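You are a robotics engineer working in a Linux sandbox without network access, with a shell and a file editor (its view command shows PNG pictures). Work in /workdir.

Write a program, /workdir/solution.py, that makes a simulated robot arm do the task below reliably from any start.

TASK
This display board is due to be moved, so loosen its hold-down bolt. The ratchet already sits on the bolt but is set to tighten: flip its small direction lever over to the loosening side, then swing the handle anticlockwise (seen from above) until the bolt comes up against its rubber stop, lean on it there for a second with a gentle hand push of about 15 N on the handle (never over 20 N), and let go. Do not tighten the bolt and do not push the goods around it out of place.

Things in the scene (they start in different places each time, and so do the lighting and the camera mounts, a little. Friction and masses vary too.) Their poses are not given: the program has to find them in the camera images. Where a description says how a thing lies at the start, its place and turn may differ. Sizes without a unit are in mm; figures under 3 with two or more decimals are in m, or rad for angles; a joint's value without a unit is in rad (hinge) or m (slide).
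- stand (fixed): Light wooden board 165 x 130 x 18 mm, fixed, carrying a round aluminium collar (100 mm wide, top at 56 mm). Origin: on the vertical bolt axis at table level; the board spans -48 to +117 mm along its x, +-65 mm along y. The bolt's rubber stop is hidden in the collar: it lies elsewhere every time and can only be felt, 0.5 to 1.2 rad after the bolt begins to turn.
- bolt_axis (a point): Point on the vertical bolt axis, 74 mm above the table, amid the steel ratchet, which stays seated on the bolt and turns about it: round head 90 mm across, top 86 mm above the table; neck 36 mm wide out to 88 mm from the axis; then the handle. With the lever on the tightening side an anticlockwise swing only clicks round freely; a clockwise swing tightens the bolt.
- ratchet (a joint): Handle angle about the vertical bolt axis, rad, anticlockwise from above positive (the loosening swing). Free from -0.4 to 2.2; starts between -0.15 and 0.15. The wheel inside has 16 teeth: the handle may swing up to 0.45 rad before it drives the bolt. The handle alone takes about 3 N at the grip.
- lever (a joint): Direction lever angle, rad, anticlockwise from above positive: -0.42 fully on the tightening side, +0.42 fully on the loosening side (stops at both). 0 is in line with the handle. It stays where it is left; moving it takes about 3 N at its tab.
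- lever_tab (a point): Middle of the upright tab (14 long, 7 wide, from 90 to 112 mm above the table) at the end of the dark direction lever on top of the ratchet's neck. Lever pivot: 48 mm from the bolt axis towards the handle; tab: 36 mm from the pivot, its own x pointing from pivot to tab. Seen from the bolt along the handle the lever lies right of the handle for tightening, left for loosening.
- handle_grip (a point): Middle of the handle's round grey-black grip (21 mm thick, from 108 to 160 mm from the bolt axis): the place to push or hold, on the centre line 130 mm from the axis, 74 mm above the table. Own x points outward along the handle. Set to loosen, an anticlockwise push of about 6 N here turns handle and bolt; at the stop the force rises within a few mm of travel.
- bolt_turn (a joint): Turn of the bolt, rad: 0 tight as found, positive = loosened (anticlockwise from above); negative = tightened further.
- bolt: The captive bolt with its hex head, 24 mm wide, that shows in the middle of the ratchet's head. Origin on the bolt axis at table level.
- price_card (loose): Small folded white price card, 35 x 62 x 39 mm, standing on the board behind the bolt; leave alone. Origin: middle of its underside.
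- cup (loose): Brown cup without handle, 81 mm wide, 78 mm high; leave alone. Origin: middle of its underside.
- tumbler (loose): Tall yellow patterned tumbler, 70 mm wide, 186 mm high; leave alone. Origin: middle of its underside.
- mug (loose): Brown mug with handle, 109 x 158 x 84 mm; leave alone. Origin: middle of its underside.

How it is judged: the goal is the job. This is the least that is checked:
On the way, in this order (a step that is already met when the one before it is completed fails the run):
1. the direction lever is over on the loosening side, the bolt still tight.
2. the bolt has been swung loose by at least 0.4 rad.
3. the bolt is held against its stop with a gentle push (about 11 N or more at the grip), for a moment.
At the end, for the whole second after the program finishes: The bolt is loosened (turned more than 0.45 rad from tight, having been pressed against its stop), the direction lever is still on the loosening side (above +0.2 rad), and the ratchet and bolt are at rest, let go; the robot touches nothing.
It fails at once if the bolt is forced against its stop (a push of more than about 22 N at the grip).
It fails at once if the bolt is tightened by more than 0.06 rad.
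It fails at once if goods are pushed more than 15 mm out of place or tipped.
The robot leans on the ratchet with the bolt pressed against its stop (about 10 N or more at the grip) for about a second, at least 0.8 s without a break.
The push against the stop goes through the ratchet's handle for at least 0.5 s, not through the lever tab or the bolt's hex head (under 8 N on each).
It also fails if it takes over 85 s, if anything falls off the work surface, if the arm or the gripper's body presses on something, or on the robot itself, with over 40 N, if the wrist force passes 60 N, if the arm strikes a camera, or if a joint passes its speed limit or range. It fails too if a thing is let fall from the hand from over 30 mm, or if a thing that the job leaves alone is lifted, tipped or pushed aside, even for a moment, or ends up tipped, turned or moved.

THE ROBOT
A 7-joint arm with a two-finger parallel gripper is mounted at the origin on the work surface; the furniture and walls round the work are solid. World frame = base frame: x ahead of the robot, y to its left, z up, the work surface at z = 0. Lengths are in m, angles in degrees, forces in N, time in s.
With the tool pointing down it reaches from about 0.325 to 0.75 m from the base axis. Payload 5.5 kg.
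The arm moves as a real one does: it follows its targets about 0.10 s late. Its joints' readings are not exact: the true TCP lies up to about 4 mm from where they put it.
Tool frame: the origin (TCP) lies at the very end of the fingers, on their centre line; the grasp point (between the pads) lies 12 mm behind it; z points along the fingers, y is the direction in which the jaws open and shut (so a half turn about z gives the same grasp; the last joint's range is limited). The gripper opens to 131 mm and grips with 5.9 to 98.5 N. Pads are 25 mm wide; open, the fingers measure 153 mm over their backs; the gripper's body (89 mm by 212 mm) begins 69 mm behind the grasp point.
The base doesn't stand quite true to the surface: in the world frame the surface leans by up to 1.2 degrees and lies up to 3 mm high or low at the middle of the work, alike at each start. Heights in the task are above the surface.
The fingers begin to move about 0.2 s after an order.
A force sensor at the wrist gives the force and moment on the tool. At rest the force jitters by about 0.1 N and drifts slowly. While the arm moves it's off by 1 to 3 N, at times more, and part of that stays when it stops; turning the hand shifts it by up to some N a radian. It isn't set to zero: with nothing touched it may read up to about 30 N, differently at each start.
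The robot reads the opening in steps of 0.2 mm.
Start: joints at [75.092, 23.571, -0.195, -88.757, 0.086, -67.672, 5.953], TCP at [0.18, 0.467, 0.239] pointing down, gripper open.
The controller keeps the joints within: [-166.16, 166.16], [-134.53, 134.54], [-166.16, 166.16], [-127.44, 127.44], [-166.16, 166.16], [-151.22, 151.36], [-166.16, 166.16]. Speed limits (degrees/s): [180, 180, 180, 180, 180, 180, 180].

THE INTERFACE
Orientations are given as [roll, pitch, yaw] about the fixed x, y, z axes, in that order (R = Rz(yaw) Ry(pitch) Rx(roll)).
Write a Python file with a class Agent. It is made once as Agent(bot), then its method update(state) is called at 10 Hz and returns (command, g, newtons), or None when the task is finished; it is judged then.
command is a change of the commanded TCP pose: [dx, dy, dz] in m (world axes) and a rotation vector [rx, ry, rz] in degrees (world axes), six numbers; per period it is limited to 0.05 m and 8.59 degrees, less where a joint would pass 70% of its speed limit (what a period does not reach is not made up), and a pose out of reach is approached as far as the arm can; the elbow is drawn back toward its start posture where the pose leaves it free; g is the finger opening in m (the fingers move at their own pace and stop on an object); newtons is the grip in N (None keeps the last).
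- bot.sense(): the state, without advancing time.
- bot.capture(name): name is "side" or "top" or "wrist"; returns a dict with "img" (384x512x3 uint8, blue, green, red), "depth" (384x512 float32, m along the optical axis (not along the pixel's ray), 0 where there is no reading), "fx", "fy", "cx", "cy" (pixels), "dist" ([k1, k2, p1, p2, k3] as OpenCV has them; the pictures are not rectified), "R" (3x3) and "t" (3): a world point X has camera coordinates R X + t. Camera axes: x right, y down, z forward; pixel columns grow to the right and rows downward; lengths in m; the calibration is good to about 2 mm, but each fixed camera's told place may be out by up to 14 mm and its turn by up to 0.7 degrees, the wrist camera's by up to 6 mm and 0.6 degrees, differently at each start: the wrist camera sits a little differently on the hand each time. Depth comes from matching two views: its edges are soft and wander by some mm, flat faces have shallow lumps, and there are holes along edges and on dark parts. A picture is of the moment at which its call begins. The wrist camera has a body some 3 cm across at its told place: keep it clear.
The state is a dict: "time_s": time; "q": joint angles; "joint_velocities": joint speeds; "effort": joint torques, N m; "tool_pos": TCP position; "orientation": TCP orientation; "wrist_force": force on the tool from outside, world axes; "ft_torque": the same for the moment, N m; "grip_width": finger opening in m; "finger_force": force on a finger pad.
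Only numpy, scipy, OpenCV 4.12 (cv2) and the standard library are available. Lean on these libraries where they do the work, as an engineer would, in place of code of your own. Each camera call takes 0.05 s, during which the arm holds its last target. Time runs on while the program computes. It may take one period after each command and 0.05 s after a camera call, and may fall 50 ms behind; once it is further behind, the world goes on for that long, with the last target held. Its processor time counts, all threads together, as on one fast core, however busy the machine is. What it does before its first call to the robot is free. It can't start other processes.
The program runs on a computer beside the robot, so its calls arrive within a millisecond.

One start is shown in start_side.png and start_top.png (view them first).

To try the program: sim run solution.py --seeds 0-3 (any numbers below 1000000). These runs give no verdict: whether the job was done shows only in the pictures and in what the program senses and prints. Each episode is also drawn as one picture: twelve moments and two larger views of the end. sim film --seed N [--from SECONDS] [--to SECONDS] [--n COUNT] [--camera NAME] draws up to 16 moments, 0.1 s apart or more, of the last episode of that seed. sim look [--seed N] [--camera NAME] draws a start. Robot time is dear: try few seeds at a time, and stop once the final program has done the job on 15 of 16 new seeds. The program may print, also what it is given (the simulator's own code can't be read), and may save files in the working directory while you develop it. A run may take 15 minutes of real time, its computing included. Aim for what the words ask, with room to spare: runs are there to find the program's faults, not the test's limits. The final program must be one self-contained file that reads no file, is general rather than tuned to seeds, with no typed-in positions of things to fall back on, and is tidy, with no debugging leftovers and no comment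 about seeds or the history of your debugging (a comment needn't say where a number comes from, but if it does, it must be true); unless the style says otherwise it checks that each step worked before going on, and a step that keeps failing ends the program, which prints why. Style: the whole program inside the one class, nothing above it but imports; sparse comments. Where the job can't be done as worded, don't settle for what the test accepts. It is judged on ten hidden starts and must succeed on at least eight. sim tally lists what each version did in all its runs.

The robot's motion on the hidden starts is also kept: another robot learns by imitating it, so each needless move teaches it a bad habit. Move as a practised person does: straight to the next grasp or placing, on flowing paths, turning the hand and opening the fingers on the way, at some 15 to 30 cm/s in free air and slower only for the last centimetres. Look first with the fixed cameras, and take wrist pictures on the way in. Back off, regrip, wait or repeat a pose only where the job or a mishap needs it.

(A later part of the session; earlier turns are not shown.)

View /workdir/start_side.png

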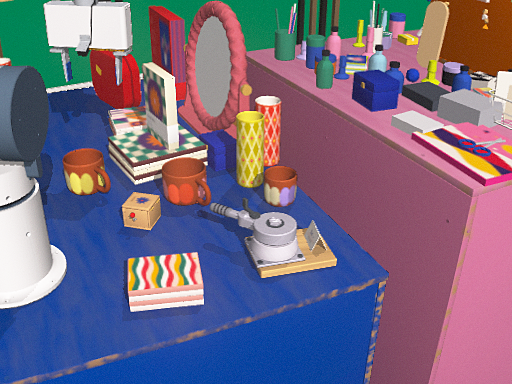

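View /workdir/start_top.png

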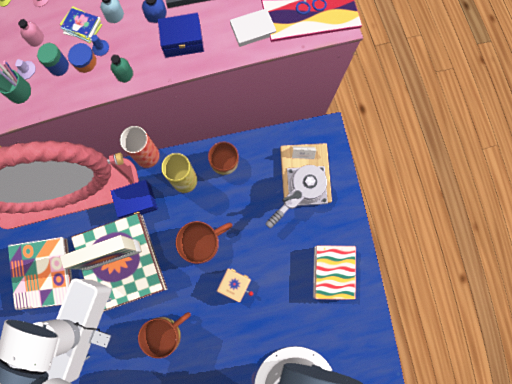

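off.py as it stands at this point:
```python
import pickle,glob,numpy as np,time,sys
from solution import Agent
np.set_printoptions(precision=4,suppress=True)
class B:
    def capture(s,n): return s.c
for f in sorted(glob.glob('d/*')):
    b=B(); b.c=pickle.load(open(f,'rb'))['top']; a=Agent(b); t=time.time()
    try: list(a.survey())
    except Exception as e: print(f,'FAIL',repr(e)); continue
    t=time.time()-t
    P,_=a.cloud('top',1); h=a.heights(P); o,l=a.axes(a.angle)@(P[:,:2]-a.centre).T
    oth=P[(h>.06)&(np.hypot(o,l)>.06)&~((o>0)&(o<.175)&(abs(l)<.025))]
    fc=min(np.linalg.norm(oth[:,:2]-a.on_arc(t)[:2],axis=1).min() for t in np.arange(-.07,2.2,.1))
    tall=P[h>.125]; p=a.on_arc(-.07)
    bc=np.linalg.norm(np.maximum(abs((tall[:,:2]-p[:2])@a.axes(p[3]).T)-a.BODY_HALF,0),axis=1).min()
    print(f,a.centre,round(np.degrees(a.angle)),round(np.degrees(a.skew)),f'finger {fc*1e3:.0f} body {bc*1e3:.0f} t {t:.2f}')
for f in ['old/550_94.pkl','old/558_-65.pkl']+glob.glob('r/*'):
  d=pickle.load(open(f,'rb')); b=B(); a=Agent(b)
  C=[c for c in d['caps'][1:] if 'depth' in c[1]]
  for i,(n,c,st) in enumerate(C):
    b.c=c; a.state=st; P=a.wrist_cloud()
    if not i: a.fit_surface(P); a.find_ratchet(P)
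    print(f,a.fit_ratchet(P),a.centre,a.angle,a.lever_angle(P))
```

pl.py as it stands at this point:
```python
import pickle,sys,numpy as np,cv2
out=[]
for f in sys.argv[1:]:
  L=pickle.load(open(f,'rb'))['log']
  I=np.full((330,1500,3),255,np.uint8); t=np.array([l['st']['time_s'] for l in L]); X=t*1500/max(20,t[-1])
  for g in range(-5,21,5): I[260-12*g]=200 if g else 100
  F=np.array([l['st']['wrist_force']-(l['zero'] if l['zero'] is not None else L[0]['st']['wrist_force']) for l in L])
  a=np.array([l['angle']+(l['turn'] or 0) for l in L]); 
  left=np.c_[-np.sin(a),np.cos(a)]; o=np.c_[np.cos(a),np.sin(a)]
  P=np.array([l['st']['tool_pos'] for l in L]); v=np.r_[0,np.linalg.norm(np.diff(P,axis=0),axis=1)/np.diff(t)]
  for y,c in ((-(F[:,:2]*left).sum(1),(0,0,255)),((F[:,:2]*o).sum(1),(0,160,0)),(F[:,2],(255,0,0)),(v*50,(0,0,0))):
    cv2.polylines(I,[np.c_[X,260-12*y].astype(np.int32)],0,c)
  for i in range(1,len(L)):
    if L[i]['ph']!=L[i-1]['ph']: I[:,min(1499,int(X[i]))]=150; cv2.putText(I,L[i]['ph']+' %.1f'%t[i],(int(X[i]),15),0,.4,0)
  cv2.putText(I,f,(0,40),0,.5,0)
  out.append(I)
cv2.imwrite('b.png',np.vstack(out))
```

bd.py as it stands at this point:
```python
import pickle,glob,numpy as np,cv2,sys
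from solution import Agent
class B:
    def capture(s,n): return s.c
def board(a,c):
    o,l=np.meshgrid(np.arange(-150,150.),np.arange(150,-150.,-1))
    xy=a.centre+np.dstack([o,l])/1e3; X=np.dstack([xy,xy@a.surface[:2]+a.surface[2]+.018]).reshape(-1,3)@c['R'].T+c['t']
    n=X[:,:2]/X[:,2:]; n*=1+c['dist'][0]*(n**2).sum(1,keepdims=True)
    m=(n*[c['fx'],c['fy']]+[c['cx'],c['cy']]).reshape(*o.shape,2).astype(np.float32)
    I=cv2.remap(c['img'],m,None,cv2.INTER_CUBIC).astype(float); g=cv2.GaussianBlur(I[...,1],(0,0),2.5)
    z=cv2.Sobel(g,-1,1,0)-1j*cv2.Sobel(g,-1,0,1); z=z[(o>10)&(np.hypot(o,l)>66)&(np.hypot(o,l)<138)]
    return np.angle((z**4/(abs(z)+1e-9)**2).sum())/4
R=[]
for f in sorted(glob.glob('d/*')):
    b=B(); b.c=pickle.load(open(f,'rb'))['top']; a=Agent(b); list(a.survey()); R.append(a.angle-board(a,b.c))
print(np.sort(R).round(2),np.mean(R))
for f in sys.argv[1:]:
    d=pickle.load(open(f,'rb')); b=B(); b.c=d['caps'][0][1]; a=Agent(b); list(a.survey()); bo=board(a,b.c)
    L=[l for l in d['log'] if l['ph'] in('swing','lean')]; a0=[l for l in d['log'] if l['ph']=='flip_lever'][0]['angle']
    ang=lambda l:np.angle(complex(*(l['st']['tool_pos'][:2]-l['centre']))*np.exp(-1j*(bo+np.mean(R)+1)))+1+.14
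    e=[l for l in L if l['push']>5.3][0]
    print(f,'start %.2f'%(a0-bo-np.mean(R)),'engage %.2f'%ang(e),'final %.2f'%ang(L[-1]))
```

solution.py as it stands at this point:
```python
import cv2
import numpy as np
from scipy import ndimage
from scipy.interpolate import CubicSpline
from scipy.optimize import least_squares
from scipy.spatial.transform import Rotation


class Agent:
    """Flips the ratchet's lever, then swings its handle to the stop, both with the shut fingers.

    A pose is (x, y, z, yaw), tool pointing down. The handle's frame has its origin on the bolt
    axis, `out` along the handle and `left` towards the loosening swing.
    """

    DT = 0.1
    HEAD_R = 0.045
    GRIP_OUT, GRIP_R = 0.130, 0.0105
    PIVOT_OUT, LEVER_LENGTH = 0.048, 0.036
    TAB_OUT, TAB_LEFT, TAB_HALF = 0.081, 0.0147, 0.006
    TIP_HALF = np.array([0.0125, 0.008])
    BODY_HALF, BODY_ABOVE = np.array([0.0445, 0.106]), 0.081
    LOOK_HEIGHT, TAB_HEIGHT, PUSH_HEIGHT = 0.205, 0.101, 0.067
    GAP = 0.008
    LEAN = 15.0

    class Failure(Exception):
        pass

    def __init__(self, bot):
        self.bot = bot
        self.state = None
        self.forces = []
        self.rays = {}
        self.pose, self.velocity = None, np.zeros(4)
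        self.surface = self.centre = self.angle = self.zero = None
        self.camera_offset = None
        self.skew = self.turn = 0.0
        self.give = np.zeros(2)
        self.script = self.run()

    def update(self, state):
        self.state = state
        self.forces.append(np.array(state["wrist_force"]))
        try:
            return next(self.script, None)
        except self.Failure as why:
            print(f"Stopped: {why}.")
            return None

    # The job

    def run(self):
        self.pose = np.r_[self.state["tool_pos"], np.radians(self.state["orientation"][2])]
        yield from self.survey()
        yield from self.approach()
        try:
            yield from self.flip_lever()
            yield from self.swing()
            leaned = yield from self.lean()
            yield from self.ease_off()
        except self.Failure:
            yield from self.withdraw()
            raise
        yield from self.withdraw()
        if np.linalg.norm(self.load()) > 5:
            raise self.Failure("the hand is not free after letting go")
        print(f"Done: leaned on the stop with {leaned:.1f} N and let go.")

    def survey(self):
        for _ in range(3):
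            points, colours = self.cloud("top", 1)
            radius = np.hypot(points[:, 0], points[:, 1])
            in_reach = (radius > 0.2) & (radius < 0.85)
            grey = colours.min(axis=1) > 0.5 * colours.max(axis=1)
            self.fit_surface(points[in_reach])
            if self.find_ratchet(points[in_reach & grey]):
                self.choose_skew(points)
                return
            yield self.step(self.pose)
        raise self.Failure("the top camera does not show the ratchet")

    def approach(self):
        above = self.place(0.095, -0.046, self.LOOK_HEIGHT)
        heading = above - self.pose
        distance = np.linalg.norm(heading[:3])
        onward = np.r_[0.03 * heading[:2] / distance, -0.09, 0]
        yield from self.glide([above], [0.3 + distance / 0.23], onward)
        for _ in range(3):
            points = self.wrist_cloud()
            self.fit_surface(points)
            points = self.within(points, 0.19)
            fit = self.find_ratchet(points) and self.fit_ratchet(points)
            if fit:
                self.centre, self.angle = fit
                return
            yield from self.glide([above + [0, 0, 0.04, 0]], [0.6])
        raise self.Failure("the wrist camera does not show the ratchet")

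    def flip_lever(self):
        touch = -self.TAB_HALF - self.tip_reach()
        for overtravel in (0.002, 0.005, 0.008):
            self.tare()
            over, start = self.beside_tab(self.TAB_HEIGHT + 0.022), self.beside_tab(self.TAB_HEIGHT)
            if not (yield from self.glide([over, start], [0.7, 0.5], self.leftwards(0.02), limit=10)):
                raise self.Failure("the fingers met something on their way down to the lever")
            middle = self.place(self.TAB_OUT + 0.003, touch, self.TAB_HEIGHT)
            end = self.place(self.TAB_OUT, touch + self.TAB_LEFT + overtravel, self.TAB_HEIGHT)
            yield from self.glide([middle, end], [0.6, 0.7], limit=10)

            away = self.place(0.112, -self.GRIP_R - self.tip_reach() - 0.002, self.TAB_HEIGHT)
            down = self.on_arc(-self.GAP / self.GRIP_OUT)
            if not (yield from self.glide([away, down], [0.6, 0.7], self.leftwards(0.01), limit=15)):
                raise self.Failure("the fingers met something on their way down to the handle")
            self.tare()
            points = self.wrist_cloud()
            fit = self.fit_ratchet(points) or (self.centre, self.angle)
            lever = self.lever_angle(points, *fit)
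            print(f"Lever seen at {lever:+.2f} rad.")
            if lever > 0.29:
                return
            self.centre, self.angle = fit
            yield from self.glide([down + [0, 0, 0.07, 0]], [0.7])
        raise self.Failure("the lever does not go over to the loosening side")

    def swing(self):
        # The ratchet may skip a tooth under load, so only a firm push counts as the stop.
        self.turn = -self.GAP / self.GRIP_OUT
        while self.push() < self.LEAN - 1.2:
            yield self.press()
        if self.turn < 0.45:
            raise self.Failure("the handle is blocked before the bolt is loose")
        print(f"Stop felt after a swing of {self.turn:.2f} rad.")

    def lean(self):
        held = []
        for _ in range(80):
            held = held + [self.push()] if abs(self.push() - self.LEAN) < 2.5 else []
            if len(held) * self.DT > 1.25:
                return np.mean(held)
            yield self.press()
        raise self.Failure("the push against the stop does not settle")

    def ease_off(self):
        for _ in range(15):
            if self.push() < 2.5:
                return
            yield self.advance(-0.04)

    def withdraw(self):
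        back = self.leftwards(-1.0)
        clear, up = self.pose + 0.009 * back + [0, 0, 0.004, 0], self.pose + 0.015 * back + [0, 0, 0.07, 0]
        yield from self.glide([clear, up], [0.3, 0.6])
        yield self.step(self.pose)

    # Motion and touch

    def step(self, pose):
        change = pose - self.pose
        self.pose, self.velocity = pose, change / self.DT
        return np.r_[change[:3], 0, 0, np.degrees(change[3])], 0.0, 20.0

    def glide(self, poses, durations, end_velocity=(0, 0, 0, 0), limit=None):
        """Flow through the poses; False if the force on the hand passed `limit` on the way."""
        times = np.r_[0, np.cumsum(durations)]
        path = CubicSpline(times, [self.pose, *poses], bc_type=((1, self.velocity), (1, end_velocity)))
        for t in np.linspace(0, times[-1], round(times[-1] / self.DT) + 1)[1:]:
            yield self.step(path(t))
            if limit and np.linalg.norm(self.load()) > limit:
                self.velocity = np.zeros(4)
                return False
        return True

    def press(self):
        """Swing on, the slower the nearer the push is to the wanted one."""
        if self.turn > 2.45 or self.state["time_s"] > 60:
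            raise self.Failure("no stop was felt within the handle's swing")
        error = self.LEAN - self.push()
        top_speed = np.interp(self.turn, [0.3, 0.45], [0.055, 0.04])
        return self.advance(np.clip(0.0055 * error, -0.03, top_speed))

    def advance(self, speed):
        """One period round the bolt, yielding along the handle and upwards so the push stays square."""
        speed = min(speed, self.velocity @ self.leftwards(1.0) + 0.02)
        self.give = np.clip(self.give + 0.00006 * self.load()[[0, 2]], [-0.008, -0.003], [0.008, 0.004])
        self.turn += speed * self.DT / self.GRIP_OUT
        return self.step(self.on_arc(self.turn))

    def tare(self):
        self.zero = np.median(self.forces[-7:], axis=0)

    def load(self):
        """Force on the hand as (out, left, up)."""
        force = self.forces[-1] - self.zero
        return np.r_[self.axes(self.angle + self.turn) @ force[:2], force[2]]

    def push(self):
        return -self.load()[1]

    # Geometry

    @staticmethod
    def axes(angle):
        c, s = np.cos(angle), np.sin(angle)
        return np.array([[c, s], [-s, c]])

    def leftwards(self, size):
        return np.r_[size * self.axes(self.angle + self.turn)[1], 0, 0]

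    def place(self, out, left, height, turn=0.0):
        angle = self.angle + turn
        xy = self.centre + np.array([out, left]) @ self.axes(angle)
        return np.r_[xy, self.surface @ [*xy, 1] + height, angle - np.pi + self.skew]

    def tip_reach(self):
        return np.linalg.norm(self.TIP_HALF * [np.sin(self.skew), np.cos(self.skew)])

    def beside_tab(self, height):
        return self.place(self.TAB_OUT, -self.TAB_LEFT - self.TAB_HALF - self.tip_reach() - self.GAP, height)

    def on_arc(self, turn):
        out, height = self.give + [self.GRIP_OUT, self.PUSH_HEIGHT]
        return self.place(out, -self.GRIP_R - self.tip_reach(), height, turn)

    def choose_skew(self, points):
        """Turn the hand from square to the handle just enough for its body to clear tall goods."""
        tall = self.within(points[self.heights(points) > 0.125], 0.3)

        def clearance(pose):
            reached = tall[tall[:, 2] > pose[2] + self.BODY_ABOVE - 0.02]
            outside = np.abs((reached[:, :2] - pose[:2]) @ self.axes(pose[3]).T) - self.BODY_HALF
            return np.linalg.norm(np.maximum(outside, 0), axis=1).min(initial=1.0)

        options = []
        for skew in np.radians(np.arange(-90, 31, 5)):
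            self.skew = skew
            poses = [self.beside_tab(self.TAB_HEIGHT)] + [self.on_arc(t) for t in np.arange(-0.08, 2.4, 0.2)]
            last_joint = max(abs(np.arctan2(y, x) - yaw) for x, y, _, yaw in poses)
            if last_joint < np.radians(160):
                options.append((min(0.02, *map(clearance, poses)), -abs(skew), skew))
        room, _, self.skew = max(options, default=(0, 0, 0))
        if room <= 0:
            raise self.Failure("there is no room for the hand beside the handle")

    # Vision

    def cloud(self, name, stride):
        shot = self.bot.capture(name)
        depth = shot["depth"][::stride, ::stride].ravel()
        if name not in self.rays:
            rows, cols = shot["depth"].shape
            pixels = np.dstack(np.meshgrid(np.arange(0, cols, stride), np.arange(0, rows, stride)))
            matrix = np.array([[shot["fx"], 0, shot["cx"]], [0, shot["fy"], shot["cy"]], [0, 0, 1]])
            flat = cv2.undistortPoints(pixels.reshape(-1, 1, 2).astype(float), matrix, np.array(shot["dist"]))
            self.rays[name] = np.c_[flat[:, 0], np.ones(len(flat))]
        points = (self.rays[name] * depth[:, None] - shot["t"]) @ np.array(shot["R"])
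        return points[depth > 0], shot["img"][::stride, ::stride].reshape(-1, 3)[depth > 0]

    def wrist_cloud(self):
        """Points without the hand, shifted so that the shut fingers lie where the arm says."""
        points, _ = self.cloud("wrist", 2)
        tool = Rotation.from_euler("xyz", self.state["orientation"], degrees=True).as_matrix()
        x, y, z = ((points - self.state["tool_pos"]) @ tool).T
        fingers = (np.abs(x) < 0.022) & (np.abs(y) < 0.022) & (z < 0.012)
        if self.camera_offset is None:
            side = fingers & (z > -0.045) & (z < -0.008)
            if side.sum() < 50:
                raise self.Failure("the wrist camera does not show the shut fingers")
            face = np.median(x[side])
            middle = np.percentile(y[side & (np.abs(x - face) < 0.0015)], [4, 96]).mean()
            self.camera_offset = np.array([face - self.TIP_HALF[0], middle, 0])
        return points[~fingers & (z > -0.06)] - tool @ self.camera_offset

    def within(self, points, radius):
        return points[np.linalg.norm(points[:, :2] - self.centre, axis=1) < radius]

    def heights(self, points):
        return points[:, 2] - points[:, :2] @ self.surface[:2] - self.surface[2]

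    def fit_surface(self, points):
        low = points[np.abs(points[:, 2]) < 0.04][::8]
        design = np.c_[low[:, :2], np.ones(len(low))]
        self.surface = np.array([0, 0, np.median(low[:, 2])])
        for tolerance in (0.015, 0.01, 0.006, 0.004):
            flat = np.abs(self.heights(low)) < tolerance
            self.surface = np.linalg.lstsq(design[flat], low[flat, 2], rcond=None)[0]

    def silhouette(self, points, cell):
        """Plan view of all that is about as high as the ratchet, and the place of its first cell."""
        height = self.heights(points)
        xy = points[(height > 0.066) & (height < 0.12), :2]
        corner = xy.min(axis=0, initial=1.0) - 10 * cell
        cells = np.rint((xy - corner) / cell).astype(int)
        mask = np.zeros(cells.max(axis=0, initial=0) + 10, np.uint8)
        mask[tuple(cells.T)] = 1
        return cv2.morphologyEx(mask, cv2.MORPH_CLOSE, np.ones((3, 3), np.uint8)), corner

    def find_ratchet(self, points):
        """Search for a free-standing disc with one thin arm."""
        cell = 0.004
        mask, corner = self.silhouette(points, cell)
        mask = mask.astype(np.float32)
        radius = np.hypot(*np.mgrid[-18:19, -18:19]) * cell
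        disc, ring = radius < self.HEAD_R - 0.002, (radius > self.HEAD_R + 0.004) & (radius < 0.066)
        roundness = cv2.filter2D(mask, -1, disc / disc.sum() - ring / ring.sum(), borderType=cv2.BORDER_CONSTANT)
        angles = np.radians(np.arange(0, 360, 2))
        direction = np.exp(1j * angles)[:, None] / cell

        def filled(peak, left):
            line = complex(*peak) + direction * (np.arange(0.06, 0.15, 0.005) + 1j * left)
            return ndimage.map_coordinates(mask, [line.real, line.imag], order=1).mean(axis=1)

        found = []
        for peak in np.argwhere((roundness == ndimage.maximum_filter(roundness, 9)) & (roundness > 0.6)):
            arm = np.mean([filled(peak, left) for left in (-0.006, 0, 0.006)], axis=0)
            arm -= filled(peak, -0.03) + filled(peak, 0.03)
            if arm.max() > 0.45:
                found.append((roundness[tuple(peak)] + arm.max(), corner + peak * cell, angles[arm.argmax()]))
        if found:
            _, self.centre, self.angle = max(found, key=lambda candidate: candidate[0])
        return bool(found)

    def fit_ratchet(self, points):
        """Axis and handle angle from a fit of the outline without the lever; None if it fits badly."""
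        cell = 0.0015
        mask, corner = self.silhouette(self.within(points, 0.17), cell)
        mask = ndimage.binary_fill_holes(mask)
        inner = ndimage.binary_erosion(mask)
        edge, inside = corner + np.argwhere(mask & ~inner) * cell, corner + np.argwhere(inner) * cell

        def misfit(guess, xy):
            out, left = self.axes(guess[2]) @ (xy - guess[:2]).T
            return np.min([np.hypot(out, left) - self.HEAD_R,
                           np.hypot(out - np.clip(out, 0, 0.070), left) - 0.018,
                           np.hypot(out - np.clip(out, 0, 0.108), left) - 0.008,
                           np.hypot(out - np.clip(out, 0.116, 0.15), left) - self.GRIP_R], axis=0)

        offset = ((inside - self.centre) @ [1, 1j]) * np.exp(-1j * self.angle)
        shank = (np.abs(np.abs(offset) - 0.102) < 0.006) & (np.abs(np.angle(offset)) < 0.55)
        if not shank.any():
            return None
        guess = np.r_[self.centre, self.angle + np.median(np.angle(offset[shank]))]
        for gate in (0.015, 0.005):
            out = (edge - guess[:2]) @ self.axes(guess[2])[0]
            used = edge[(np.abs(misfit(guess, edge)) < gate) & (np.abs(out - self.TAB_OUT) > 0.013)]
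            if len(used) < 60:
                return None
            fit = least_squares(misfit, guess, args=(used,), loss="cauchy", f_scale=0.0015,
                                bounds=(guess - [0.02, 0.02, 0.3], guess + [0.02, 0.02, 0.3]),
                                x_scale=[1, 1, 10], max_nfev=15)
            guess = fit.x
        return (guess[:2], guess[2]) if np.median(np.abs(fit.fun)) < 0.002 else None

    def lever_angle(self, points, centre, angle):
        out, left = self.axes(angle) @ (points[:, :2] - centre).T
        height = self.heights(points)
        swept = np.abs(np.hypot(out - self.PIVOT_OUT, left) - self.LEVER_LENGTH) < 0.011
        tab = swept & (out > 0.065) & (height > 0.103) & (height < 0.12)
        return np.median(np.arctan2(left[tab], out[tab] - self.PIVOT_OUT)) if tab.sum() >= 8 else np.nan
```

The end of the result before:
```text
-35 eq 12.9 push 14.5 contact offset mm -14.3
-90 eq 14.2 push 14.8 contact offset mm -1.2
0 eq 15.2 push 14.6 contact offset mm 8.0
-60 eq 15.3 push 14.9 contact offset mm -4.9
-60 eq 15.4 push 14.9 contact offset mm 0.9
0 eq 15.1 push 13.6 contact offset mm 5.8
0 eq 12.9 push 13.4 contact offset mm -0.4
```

```bash
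cd /workdir; python3 - <<'E'
import pickle,glob,numpy as np
for f in glob.glob('r/*')+glob.glob('old/5*'):
    L=pickle.load(open(f,'rb'))['log']; i=[k for k,l in enumerate(L) if l['ph']=='swing'][0]
    M=np.array([l['st']['ft_torque'][2] for l in L])
    print(f,'Mz drift tare->end %.3f Nm, noise %.3f'%(M[-2:].mean()-np.median(M[i-6:i+1]),M[i-6:i+1].std()))
E
```

```text
r/532_62.pkl Mz drift tare->end -0.005 Nm, noise 0.007
r/540_154.pkl Mz drift tare->end 0.426 Nm, noise 0.009
r/577_-47.pkl Mz drift tare->end -0.017 Nm, noise 0.004
old/577_-29.pkl Mz drift tare->end -0.063 Nm, noise 0.002
old/592_26.pkl Mz drift tare->end 0.541 Nm, noise 0.003
old/527_-55.pkl Mz drift tare->end -0.042 Nm, noise 0.003
old/587_-1.pkl Mz drift tare->end -0.126 Nm, noise 0.005
old/550_94.pkl Mz drift tare->end -0.131 Nm, noise 0.004
old/550_94.pkl.~1~ Mz drift tare->end -0.027 Nm, noise 0.004
old/558_-65.pkl.~1~ Mz drift tare->end -0.085 Nm, noise 0.003
old/558_-65.pkl Mz drift tare->end -0.069 Nm, noise 0.002
```

```bash
cd /workdir; python3 - <<'E'
s=open('solution.py').read()
a="""        out, height = self.give + [self.GRIP_OUT, self.PUSH_HEIGHT]
"""
b="""        # Skewed fingers touch with a corner, which lies off their centre line.
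        corner = 0.008 * np.sin(2 * self.skew)
        out, height = self.give + [self.GRIP_OUT - corner, self.PUSH_HEIGHT]
"""
assert a in s
open('solution.py','w').write(s.replace(a,b))
E
sed -i '/^for f in \[.old/,$d' off.py; python3 off.py | awk '$0~/FAIL/ || $(NF-6)!=0'; sim run solution.py --seeds 300-307 | grep -v "printed\|drawn"
```

```text
d/c11.pkl [0.5724 0.0762] 130 -25 finger 72 body 31 t 0.19
d/c16.pkl [0.5311 0.0293] 118 -5 finger 57 body 43 t 0.14
d/c20.pkl [0.541  0.1528] 168 -55 finger 37 body 19 t 0.14
d/c25.pkl [0.4855 0.0791] 120 -35 finger 45 body 31 t 0.12
d/c6.pkl [0.5312 0.0616] 118 -35 finger 47 body 15 t 0.12
seed 300: ran (17.8 s, 0.05 s of it while the program computed)
  peaks (forces smoothed over 0.04 s; joint_speed as a share of its limit): {'wrist_N': 15.62, 'joint_speed': 0.2}
    Lever seen at +0.36 rad.
    Stop felt after a swing of 1.63 rad.
    Done: leaned on the stop with 14.3 N and let go.
seed 301: ran (17.1 s, 0.05 s of it while the program computed)
  peaks (forces smoothed over 0.04 s; joint_speed as a share of its limit): {'wrist_N': 14.84, 'joint_speed': 0.18}
    Lever seen at +0.37 rad.
    Stop felt after a swing of 1.84 rad.
    Done: leaned on the stop with 14.4 N and let go.
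seed 302: ran (16.15 s)
  peaks (forces smoothed over 0.04 s; joint_speed as a share of its limit): {'wrist_N': 15.63, 'joint_speed': 0.19}
    Lever seen at +0.36 rad.
    Stop felt after a swing of 1.71 rad.
    Done: leaned on the stop with 14.6 N and let go.
seed 303: ran (25.05 s)
  peaks (forces smoothed over 0.04 s; joint_speed as a share of its limit): {'wrist_N': 30.31, 'joint_speed': 0.18}
    Lever seen at +0.35 rad.
    Stop felt after a swing of 2.09 rad.
    Stopped: the push against the stop does not settle.
seed 304: ran (16.55 s)
  peaks (forces smoothed over 0.04 s; joint_speed as a share of its limit): {'wrist_N': 15.68, 'joint_speed': 0.19}
    Lever seen at +0.38 rad.
    Stop felt after a swing of 1.75 rad.
    Done: leaned on the stop with 14.6 N and let go.
seed 305: ran (16.71 s, 0.06 s of it while the program computed)
  peaks (forces smoothed over 0.04 s; joint_speed as a share of its limit): {'wrist_N': 16.04, 'joint_speed': 0.18}
    Lever seen at +0.38 rad.
    Stop felt after a swing of 1.76 rad.
    Done: leaned on the stop with 14.7 N and let go.
seed 306: ran (15.8 s, 0.05 s of it while the program computed)
  peaks (forces smoothed over 0.04 s; joint_speed as a share of its limit): {'wrist_N': 15.97, 'joint_speed': 0.24}
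    Lever seen at +0.41 rad.
    Stop felt after a swing of 1.56 rad.
    Done: leaned on the stop with 14.4 N and let go.
seed 307: ran (17.45 s)
  peaks (forces smoothed over 0.04 s; joint_speed as a share of its limit): {'wrist_N': 15.28, 'joint_speed': 0.18}
    Lever seen at +0.39 rad.
    Stop felt after a swing of 2.05 rad.
    Done: leaned on the stop with 14.5 N and let go.
8 run
```

```bash
cd /workdir; mv r/* old/ -f --backup=numbered; cat solution.py dbg.txt > dev.py; sim run dev.py --seeds 303 | cut -c1-700; python3 pl.py r/*; python3 bd.py r/* | tail -1; python3 - <<'E'
import pickle,glob,numpy as np
from solution import Agent
np.set_printoptions(precision=1,suppress=True,linewidth=200)
L=pickle.load(open(glob.glob('r/*')[0],'rb'))['log']; i=[k for k,l in enumerate(L) if l['ph']=='lean'][0]
for k in range(i-20,min(len(L),i+35)):
    l=L[k]; s=l['st']; A=np.eye(3); A[:2,:2]=Agent.axes(l['angle']+l['turn'])
    print(f"{s['time_s']:.1f} {l['turn']:.3f}",l['load'],'give',l['give']*1e3,'err',A@(s['tool_pos']-L[k-1]['pose'][:3])*1e3,s['q'],s['effort'])
E
```

View /workdir/b.png

```text
seed 303: ran (25.05 s)
  peaks (forces smoothed over 0.04 s; joint_speed as a share of its limit): {'wrist_N': 30.31, 'joint_speed': 0.18}
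  printed:
    0.00 approach cpu 0.117 c [ 0.5482 -0.0099] a 2.269 skew 0 off None lever None
    2.55 flip_lever cpu 0.052 c [ 0.5338 -0.0146] a 2.247 skew 0 off [2.  2.3 0. ] lever None
      refit [-0.6  1. ] 0.019
    Lever seen at +0.35 rad.
    6.40 swing cpu 0.030 c [ 0.5338 -0.0146] a 2.247 skew 0 off [2.  2.3 0. ] lever 0.354
    Stop felt after a swing of 2.09 rad.
    Stopped: the push against the stop does not settle.
    turn 2.101 give [-4.7  3.8] lean [14.0, 13.9, 13.9, 13.4, 13.9, 13.6, 13.4, 12.2, 15.0, 18.6, 16.8, 8.2, 7.1, 14.8, 21.3, 21.3, 10.6, 7.0, 5.9, 6.3, 14.5, 23.2, 23.6, 17.5, 8.9, 7.3, 7.3, 12.1, 21.5, 25.2, 21.2, 11.8, 6.6, 5.8, 5.8, 11.7, 21.8, 25.2, 21.6, 12.6, 6.8, 6.0, 6.3, 12.3, 21.6, 24.4, 21.4, 12.3, 6.5, 5.5, 6.3, 11.9, 21.0, 23.8, 21.0, 12.7, 6.7, 5.5, 6.2, 12.5, 20.6, 22.6, 20.1, 12.0, 6.7, 6.4, 7.0, 13.4, 21.8, 22.8, 19.8, 12.2, 7.3, 7.0, 7.7, 14.5, 22.2, 22.5, 18.9, 12.1] maxF 30.8 end [-0.2  0.6  0.5]
    r/548_-9.pkl
seed 303 drawn, picture: /workdir/pics/film_67_303.png
1 run
r/548_-9.pkl start 0.15 engage 0.17 final 2.22
12.8 1.628 [-1.9 -4.6  3.4] give [-1.3 -2.7] err [-1.5 -6.3  0.5] [  -4.7   29.8    1.4 -114.6   -1.   -35.6  -41.1] [-12.6 -29.9   5.6  23.   -6.   -1.3  -0.7]
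12.8 1.659 [-2.5 -5.7  3.7] give [-1.5 -2.5] err [-1.5 -6.8  0.3] [  -5.3   30.     1.7 -114.2   -1.1  -35.8  -43.1] [-13.1 -30.4   5.1  23.6  -6.4  -1.   -0.8]
12.9 1.690 [-1.7 -7.2  2.3] give [-1.6 -2.3] err [-1.5 -7.4  0.1] [  -5.9   30.1    2.  -113.8   -1.3  -36.1  -45.1] [-13.4 -31.2   4.7  24.3  -6.7  -0.8  -0.8]
13.1 1.721 [-3.2 -7.2  1.4] give [-1.8 -2.2] err [-1.6 -7.9 -0.1] [  -6.5   30.3    2.3 -113.4   -1.5  -36.5  -47. ] [-13.8 -32.    4.4  25.1  -7.   -0.5  -0.8]
13.2 1.747 [-3.3 -8.7  1.4] give [-1.9 -2.2] err [-1.5 -8.4 -0.2] [  -7.    30.4    2.5 -113.    -1.7  -36.8  -48.9] [-13.8 -32.5   4.3  25.8  -7.2  -0.3  -0.8]
13.2 1.771 [-3.1 -9.3  2.4] give [-2.1 -2. ] err [-1.3 -8.2 -0.3] [  -7.6   30.6    2.8 -112.6   -1.9  -37.1  -50.8] [-12.3 -33.5   3.7  26.   -7.2   0.   -0.8]
13.3 1.794 [-3.3 -9.4  2. ] give [-2.3 -1.9] err [-1.2 -8.2 -0.4] [  -8.    30.8    2.9 -112.2   -2.1  -37.4  -52.5] [-12.9 -34.1   4.   26.6  -7.3   0.2  -0.8]
13.4 1.825 [-0.5  1.4 -1.2] give [-2.3 -2. ] err [-1.3 -5.   0.2] [  -8.4   30.9    3.  -111.7   -2.3  -37.4  -54. ] [-10.8 -32.6   6.9  23.5  -4.9  -2.5  -0.8]
13.6 1.855 [-0.5 -3.3 -0.5] give [-2.4 -2. ] err [-1.3 -5.6  0.4] [  -8.8   31.1    3.2 -111.2   -2.5  -37.8  -55.7] [-15.3 -31.5   7.5  25.5  -6.1  -0.8  -0.8]
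13.7 1.886 [-0.5 -3.7  3.4] give [-2.4 -1.8] err [-1.3 -5.2  0.4] [  -9.3   31.4    3.4 -110.6   -2.7  -38.2  -57.5] [-11.3 -34.4   6.8  24.1  -5.7  -0.8  -0.7]
13.8 1.917 [-2.6 -6.2  5. ] give [-2.5 -1.5] err [-1.4 -5.7  0. ] [  -9.8   31.6    3.7 -110.1   -2.9  -38.5  -59.3] [-12.1 -33.3   6.4  25.1  -6.2  -0.5  -0.8]
13.8 1.948 [-2.1 -6.5  3.4] give [-2.6 -1.3] err [-1.4 -6.3 -0.2] [ -10.2   31.8    4.  -109.6   -3.1  -38.9  -61.2] [-12.4 -33.8   6.1  25.9  -6.5  -0.2  -0.8]
13.9 1.979 [-2.6 -7.1  3.1] give [-2.8 -1.1] err [-1.4 -7.  -0.4] [ -10.7   32.     4.2 -109.1   -3.3  -39.3  -63. ] [-12.8 -34.6   5.9  27.   -6.7   0.2  -0.8]
14.1 2.003 [-2.8 -9.1  2.7] give [-2.9 -0.9] err [-1.4 -7.6 -0.6] [ -11.1   32.2    4.5 -108.6   -3.5  -39.7  -64.8] [-12.8 -35.7   5.9  27.8  -6.9   0.5  -0.8]
14.2 2.023 [ -3.2 -10.3   4.4] give [-3.1 -0.7] err [-1.2 -7.5 -0.8] [ -11.5   32.5    4.8 -108.1   -3.7  -40.1  -66.5] [-11.  -37.3   5.1  28.   -6.9   0.9  -0.8]
14.2 2.039 [ -3.3 -11.    3.9] give [-3.3 -0.4] err [-1.  -7.4 -1. ] [ -11.7   32.7    4.9 -107.6   -3.8  -40.4  -68. ] [-11.2 -38.2   5.1  28.8  -7.1   1.4  -0.8]
14.3 2.055 [ -3.2 -11.3   2.4] give [-3.5 -0.3] err [-0.8 -7.6 -1.2] [ -11.9   32.8    5.  -107.2   -3.9  -40.7  -69.2] [-11.8 -38.8   5.5  29.7  -7.2   1.6  -0.8]
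14.4 2.068 [ -2.9 -11.9   1.6] give [-3.6 -0.2] err [-0.6 -8.  -1.4] [ -12.    33.     5.  -106.8   -3.9  -41.   -70.2] [-12.1 -39.4   5.7  30.6  -7.2   1.9  -0.8]
14.6 2.079 [ -1.5 -12.4   1.7] give [-3.7 -0.1] err [-0.5 -8.2 -1.5] [ -12.    33.2    5.  -106.5   -3.9  -41.2  -71.2] [-11.5 -40.1   3.8  31.1  -6.8   2.2  -0.8]
14.7 2.086 [  0.5 -13.3   2.2] give [-3.7  0. ] err [-0.4 -8.3 -1.6] [ -12.1   33.3    5.  -106.2   -3.9  -41.4  -72. ] [-10.6 -40.5  -0.2  31.7  -5.7   2.6  -0.8]
14.8 2.090 [  3. -14.   3.] give [-3.5  0.2] err [-0.4 -8.1 -1.7] [ -12.1   33.4    4.9 -105.9   -3.9  -41.6  -72.7] [ -6.5 -40.9  -7.3  32.2  -3.8   3.1  -0.8]
14.8 2.095 [  5.  -13.9   4. ] give [-3.2  0.4] err [-0.5 -7.7 -1.9] [ -12.1   33.6    4.9 -105.7   -3.9  -41.8  -73.3] [  1.  -41.1 -17.2  32.5  -0.9   3.4  -0.9]
14.9 2.100 [  1.  -13.9   1.8] give [-3.1  0.6] err [-0.7 -7.2 -2.1] [ -12.1   33.7    4.8 -105.5   -3.9  -41.9  -73.8] [  7.4 -41.6 -17.4  32.8   1.7   2.9  -0.8]
15.1 2.106 [ -1.5 -13.4   1.4] give [-3.2  0.6] err [-0.7 -7.  -2.2] [ -12.1   33.8    4.7 -105.3   -3.7  -41.9  -74.3] [ 12.5 -42.3 -18.8  32.8   0.4   2.4  -0.8]
15.2 2.111 [ -1.7 -13.9  -1.4] give [-3.3  0.6] err [-0.7 -7.2 -2.2] [ -12.    33.8    4.5 -105.1   -3.5  -42.   -74.7] [ 10.5 -42.5 -19.1  33.    0.3   2.7  -0.8]
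15.2 2.117 [ -1.1 -13.6  -2.5] give [-3.4  0.4] err [-0.6 -7.3 -2.1] [ -11.9   34.     4.4 -104.9   -3.4  -42.1  -75.2] [ 11.1 -42.6 -19.5  32.9   0.3   2.9  -0.8]
15.3 2.123 [ -1.1 -13.4  -1.2] give [-3.4  0.3] err [-0.5 -7.3 -2.1] [ -11.8   34.1    4.2 -104.7   -3.3  -42.2  -75.6] [ 10.5 -42.5 -18.8  33.1   0.4   2.8  -0.8]
15.4 2.135 [ -0.6 -12.2  -1.3] give [-3.5  0.3] err [-0.5 -7.  -2. ] [ -11.8   34.2    4.1 -104.5   -3.2  -42.2  -76.1] [ 10.8 -42.8 -18.5  32.6   0.7   2.5  -0.8]
15.6 2.135 [ -1.1 -15.    1.8] give [-3.5  0.4] err [-0.6 -8.1 -2. ] [ -11.7   34.3    4.  -104.3   -3.1  -42.4  -76.6] [  9.5 -41.5 -17.9  33.5   0.3   3.2  -0.9]
15.7 2.120 [ -2.6 -18.6   6.6] give [-3.7  0.8] err [-0.3 -8.1 -2.2] [ -11.7   34.4    3.9 -104.1   -3.   -42.6  -77.2] [ 12.9 -42.7 -20.4  33.3   0.3   4.5  -0.8]
15.8 2.112 [ -1.7 -16.8   4.7] give [-3.8  1. ] err [ 0.2 -6.2 -2.5] [ -11.5   34.5    3.7 -104.    -2.8  -42.6  -77.3] [ 14.9 -44.6 -21.4  32.5   0.6   4.8  -0.2]
15.8 2.120 [ 0.6 -8.2 -7.8] give [-3.8  0.6] err [ 0.3 -5.4 -2.5] [ -11.2   34.5    3.3 -104.    -2.5  -42.5  -77.1] [ 10.8 -46.6 -18.4  30.1   1.1   5.6   0.6]
15.9 2.143 [ 1.  -7.1 -6. ] give [-3.7  0.2] err [-0.2 -6.3 -1.3] [ -10.9   34.5    2.9 -103.9   -2.3  -42.5  -76.9] [  7.3 -37.6 -16.4  31.1   1.2   4.9   0.1]
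16.1 2.144 [ -0.6 -14.8   4.6] give [-3.7  0.5] err [-0.7 -9.1 -1.3] [ -10.8   34.6    2.9 -103.8   -2.2  -42.6  -77.3] [ -5.1 -39.  -11.9  33.2  -0.1   3.2  -0.9]
16.1 2.121 [ -0.7 -21.3  15.9] give [-3.8  1.4] err [-0.3 -9.3 -1.7] [ -10.8   34.7    2.9 -103.5   -2.2  -42.9  -78.2] [ -6.1 -41.6 -10.5  32.8  -1.1   5.7  -0.8]
16.2 2.098 [ -0.9 -21.3  15.1] give [-3.9  2.3] err [ 0.3 -6.4 -2.6] [ -10.8   34.8    2.8 -103.4   -2.2  -43.   -78.4] [ 18.5 -49.1 -23.   30.5   1.8   6.1   0.3]
16.4 2.091 [  1.3 -10.6  -2.3] give [-3.8  2.2] err [ 0.6 -3.5 -3.1] [ -10.5   34.8    2.3 -103.4   -1.7  -42.8  -77.7] [ 14.3 -68.8 -19.4  20.1   1.3   7.1   0.6]
16.4 2.099 [ 2.3 -7.  -6. ] give [-3.7  1.8] err [ 0.2 -2.4 -2.4] [ -10.    34.8    1.7 -103.4   -1.3  -42.6  -76.9] [  9.3 -72.6 -16.4  13.8   1.5   5.3   0.6]
16.6 2.123 [ 2.2 -5.9 -5.5] give [-3.5  1.5] err [-0.4 -3.5 -1.7] [  -9.7   34.8    1.4 -103.3   -1.1  -42.5  -76.7] [  8.  -60.3 -16.   16.9   1.6   4.8   0.2]
16.6 2.154 [ 1.3 -6.3 -3.9] give [-3.4  1.3] err [-1.1 -6.4 -1.4] [  -9.7   34.8    1.4 -103.3   -1.1  -42.5  -77.2] [-11.6 -38.9  -8.5  30.5  -0.3   3.1  -0.8]
16.8 2.156 [ -4.6 -14.5   3.7] give [-3.7  1.5] err [ -1.6 -10.3  -1.4] [  -9.8   34.9    1.5 -103.2   -1.   -42.7  -78.3] [-16.5 -38.6   9.8  33.9  -6.4   2.4  -0.9]
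16.9 2.133 [ -7.5 -23.2  18.3] give [-4.2  2.6] err [ -0.9 -10.7  -1.8] [ -10.1   35.     1.7 -102.8   -1.1  -43.3  -79.5] [ -7.1 -42.5   1.5  32.3  -8.2   6.2  -0.8]
16.9 2.110 [ -5.4 -23.6  16.3] give [-4.6  3.6] err [ 0.2 -7.8 -2.8] [ -10.2   35.1    1.7 -102.7   -1.1  -43.4  -79.7] [ 16.1 -51.  -16.   30.6  -3.7   6.4   0.4]
17.1 2.099 [  1.5 -17.5   4.3] give [-4.5  3.8] err [ 0.8 -4.9 -3.5] [  -9.9   35.1    1.5 -102.7   -1.   -43.4  -79. ] [ 13.7 -72.8 -21.5  19.7   1.9   7.4   0.6]
17.1 2.104 [ 3.5 -8.9 -7.6] give [-4.3  3.4] err [ 0.6 -3.5 -3.4] [  -9.4   35.1    0.9 -102.7   -0.6  -43.1  -78.2] [ 10.3 -82.5 -16.6  15.2   1.4   6.    0.5]
17.2 2.124 [ 3.2 -7.3 -5.7] give [-4.1  3. ] err [-0.1 -4.  -2.6] [  -9.1   35.1    0.6 -102.7   -0.4  -43.   -77.8] [  8.  -74.7 -16.1  15.7   1.6   5.3   0.5]
17.4 2.155 [ 1.8 -7.3 -5. ] give [-3.9  2.7] err [-0.9 -6.6 -2.3] [  -9.1   35.1    0.6 -102.7   -0.4  -43.   -78. ] [ -7.6 -56.1 -10.5  25.9   0.2   4.3  -0.9]
17.4 2.167 [ -2.1 -12.1  -6.5] give [-4.   2.4] err [ -1.6 -10.5  -2.1] [  -9.2   35.1    0.6 -102.7   -0.3  -43.   -79. ] [-16.6 -38.7   9.5  35.   -5.8   1.5  -0.9]
17.6 2.144 [ -6.2 -21.5   8.6] give [-4.4  2.9] err [ -1.1 -12.1  -1.9] [  -9.5   35.2    0.9 -102.4   -0.4  -43.6  -80.3] [ -9.2 -43.1   3.2  34.5  -8.5   5.6  -0.8]
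17.6 2.121 [ -5.8 -25.2  16.7] give [-4.8  3.9] err [-0.  -9.2 -2.5] [  -9.6   35.3    1.  -102.2   -0.4  -43.8  -80.7] [ 11.7 -46.1  -9.3  32.3  -5.3   7.2  -0.1]
17.8 2.098 [  0.2 -21.2   9. ] give [-4.9  4. ] err [ 0.7 -6.3 -3.3] [  -9.4   35.3    0.9 -102.2   -0.5  -43.8  -80.1] [ 15.  -66.8 -23.3  20.5   1.6   9.    0.5]
17.9 2.091 [  2.6 -11.8  -4. ] give [-4.7  3.8] err [ 0.9 -3.3 -3.2] [  -9.    35.4    0.3 -102.2   -0.1  -43.5  -79.1] [ 13.5 -81.3 -18.7  15.3   1.4   7.4   0.6]
17.9 2.100 [ 3.9 -6.6 -4.8] give [-4.5  3.5] err [ 0.5 -2.4 -2.8] [  -8.5   35.4   -0.2 -102.4    0.2  -43.1  -78.3] [  9.6 -82.7 -16.   14.2   2.    4.9   0.6]
18.1 2.124 [ 3.5 -5.8 -3.7] give [-4.2  3.3] err [-0.2 -3.5 -2.4] [  -8.4   35.3   -0.4 -102.4    0.4  -43.   -78. ] [  8.4 -73.6 -15.9  15.2   2.    4.7   0.2]
18.1 2.155 [ 3.2 -5.8 -3.5] give [-4.  3.] err [-1.  -6.5 -2.2] [  -8.4   35.3   -0.4 -102.4    0.4  -43.   -78.4] [-14.6 -56.6  -3.5  27.5  -1.1   3.   -0.8]
```

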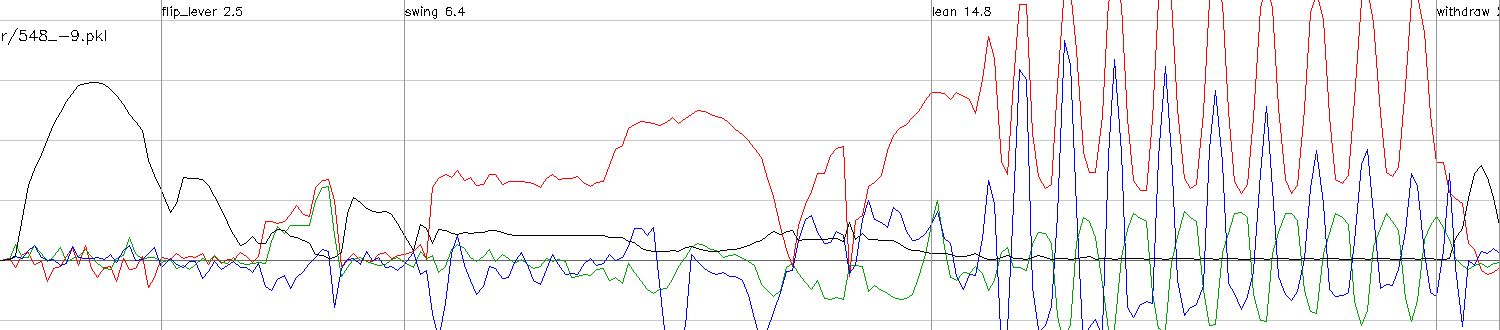

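```bash
cd /workdir; sim film --seed 303 --from 6.5 --to 15.5 --n 16 --camera wrist; python3 - <<'E'
import pickle,glob,numpy as np
from solution import Agent
np.set_printoptions(precision=1,suppress=True,linewidth=200)
L=pickle.load(open(glob.glob('r/*')[0],'rb'))['log']
for k in range(35,130,2):
    l=L[k]; s=l['st']; A=np.eye(3); A[:2,:2]=Agent.axes(l['angle']+l['turn'])
    print(f"{s['time_s']:.1f} {l['turn']:.3f}",l['load'],'give',l['give']*1e3,'err',A@(s['tool_pos']-L[k-1]['pose'][:3])*1e3,'h %.1f'%((s['tool_pos'][2]-l['surface']@[*s['tool_pos'][:2],1])*1e3),'ff %.1f'%s['finger_force'])
E
```

View /workdir/pics/film_67_303.png

```text
picture: /workdir/pics/part_8_303.png
3.6 0.000 [-0.3 -0.1 -0.5] give [0. 0.] err [-0.7 -0.   4.5] h 108.7 ff 0.0
3.8 0.000 [-0.3 -0.6 -0.6] give [0. 0.] err [-0.7 -1.6  1. ] h 102.0 ff 0.0
4.0 0.000 [-0.3  0.2 -1. ] give [0. 0.] err [-0.7 -1.7 -2.8] h 97.4 ff 0.0
4.2 0.000 [-0.3 -3.2 -2.2] give [0. 0.] err [-1.4 -5.1 -1. ] h 99.4 ff 1.2
4.4 0.000 [ 2.8 -3.  -1.6] give [0. 0.] err [-0.4 -5.4 -0.1] h 100.9 ff 1.5
4.6 0.000 [ 2.9 -3.8 -2.4] give [0. 0.] err [ 0.  -4.5  0.2] h 101.5 ff 1.7
4.8 0.000 [ 2.9 -3.8 -0.9] give [0. 0.] err [-0.1 -3.1  0.4] h 101.6 ff 1.8
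5.0 0.000 [ 5.  -6.   0.2] give [0. 0.] err [ 0.  -2.7  0.5] h 101.5 ff 2.8
5.2 0.000 [ 6.1 -6.7  0.7] give [0. 0.] err [-1.3 -1.1  0.1] h 101.5 ff 3.3
5.4 0.000 [-1.3  0.5 -0.7] give [0. 0.] err [-10.2   5.5  -0.6] h 102.7 ff 0.0
5.6 0.000 [ 0.  -0.5  0.1] give [0. 0.] err [-8.2  6.5  0.3] h 103.4 ff 0.0
5.8 0.000 [-0.1  0.   0.7] give [0. 0.] err [-5.2  3.9  6.6] h 103.2 ff 0.0
6.0 0.000 [-0.4 -0.4  0.2] give [0. 0.] err [-5.  -2.1  8.9] h 93.2 ff 0.0
6.2 0.000 [ 0.1 -0.1 -0.5] give [0. 0.] err [-3.4 -1.1  6.2] h 78.5 ff 0.0
6.4 -0.039 [-0.2 -0.5 -0.4] give [-0. -0.] err [-1.4 -1.3  1.8] h 68.8 ff 0.0
6.7 0.041 [ 0.7 -1.3 -1.2] give [-0.  -0.1] err [ 1.8 -4.8 -3.1] h 64.0 ff 0.0
6.8 0.121 [ 0.4 -6.  -4.5] give [ 0.  -0.4] err [ 0.3 -7.9 -2. ] h 65.0 ff 2.6
7.0 0.189 [-0.6 -7.1 -3.7] give [-0. -1.] err [ 0.3 -7.6 -1.3] h 64.9 ff 3.2
7.2 0.256 [ 1.3 -7.5  2.1] give [ 0.1 -0.8] err [ 0.1 -7.9 -1.3] h 64.8 ff 3.4
7.5 0.326 [ 0.2 -6.9 -1.7] give [ 0.2 -1. ] err [-0.2 -8.  -1.4] h 64.8 ff 3.3
7.7 0.400 [ 0.3 -6.3 -2.2] give [ 0.3 -1.3] err [-0.5 -8.2 -1.2] h 64.7 ff 3.3
7.8 0.466 [-0.1 -7.1 -0.7] give [ 0.4 -1.4] err [-0.6 -7.8 -1.2] h 64.6 ff 3.4
8.1 0.527 [ 0.1 -6.6 -1.4] give [ 0.4 -1.5] err [-0.7 -7.3 -1.1] h 64.5 ff 3.3
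8.2 0.589 [ 0.  -6.5  0.6] give [ 0.4 -1.5] err [-0.8 -7.2 -1.1] h 64.4 ff 3.4
8.4 0.650 [-0.7 -6.4 -1.7] give [ 0.4 -1.6] err [-1.  -7.1 -1.2] h 64.4 ff 3.3
8.7 0.712 [ 0.1 -6.8 -0.8] give [ 0.4 -1.8] err [-1.  -7.  -1.1] h 64.3 ff 3.3
8.8 0.773 [ 0.  -6.7 -0.4] give [ 0.4 -1.8] err [-1.2 -6.9 -1.1] h 64.2 ff 3.4
9.1 0.835 [-1.4 -6.8 -1.1] give [ 0.3 -1.9] err [-1.3 -6.9 -1.1] h 64.1 ff 3.3
9.2 0.896 [-1.2 -6.4 -0.3] give [ 0.2 -2. ] err [-1.3 -6.8 -1.1] h 64.0 ff 3.4
9.4 0.958 [-0.8 -6.4 -0.5] give [ 0.1 -2.1] err [-1.4 -6.7 -1.1] h 63.9 ff 3.4
9.7 1.019 [-1.7 -7.8  0.4] give [-0. -2.] err [-1.5 -7.  -1.2] h 63.9 ff 4.2
9.8 1.066 [-2.  -9.5  0.2] give [-0.2 -2. ] err [-1.3 -6.7 -1.3] h 63.8 ff 5.2
10.1 1.099 [ -1.  -11.3   2.6] give [-0.3 -1.8] err [-1.1 -6.  -1.5] h 63.7 ff 5.9
10.2 1.128 [ -2.5 -11.4   2. ] give [-0.5 -1.5] err [-1.  -6.4 -1.8] h 63.6 ff 5.9
10.4 1.159 [ -2.5 -11.2  -2. ] give [-0.8 -1.5] err [-0.9 -7.6 -2.1] h 63.7 ff 5.8
10.7 1.187 [ -1.6 -11.9 -10.2] give [-1.  -2.5] err [-0.8 -8.6 -1.4] h 63.9 ff 5.6
10.8 1.216 [  0.2 -11.8  -5.4] give [-1. -3.] err [-0.8 -8.8 -0.3] h 63.9 ff 6.0
11.1 1.239 [  1.4 -12.5  -0.1] give [-0.9 -3. ] err [-0.8 -8.1 -0.4] h 63.8 ff 6.3
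11.2 1.262 [  0.9 -12.2  -1.1] give [-0.7 -3. ] err [-1.  -7.9 -0.4] h 63.7 ff 6.1
11.4 1.289 [  0.2 -11.8  -1.1] give [-0.6 -3. ] err [-1.2 -8.1 -0.5] h 63.7 ff 5.9
11.7 1.321 [  0.5 -10.9  -1.3] give [-0.6 -3. ] err [-1.4 -8.3 -0.5] h 63.7 ff 5.7
11.8 1.362 [-0.2 -9.9 -2.9] give [-0.5 -3. ] err [-1.7 -8.6 -0.5] h 63.7 ff 5.2
12.1 1.413 [-2.1 -8.6 -7.3] give [-0.7 -3. ] err [-1.9 -8.3 -0.5] h 63.7 ff 4.1
12.2 1.475 [-3.1 -5.3 -4.4] give [-1. -3.] err [-1.4 -7.   0.2] h 64.3 ff 2.7
12.4 1.536 [-0.6 -0.9 -1. ] give [-1.2 -3. ] err [-1.1 -6.   0.5] h 64.6 ff 0.9
12.7 1.598 [-1.2 -2.9  1.7] give [-1.2 -2.9] err [-1.4 -5.7  0.7] h 64.8 ff 1.7
12.8 1.659 [-2.5 -5.7  3.7] give [-1.5 -2.5] err [-1.5 -6.8  0.3] h 64.8 ff 3.5
13.1 1.721 [-3.2 -7.2  1.4] give [-1.8 -2.2] err [-1.6 -7.9 -0.1] h 64.8 ff 4.4
```

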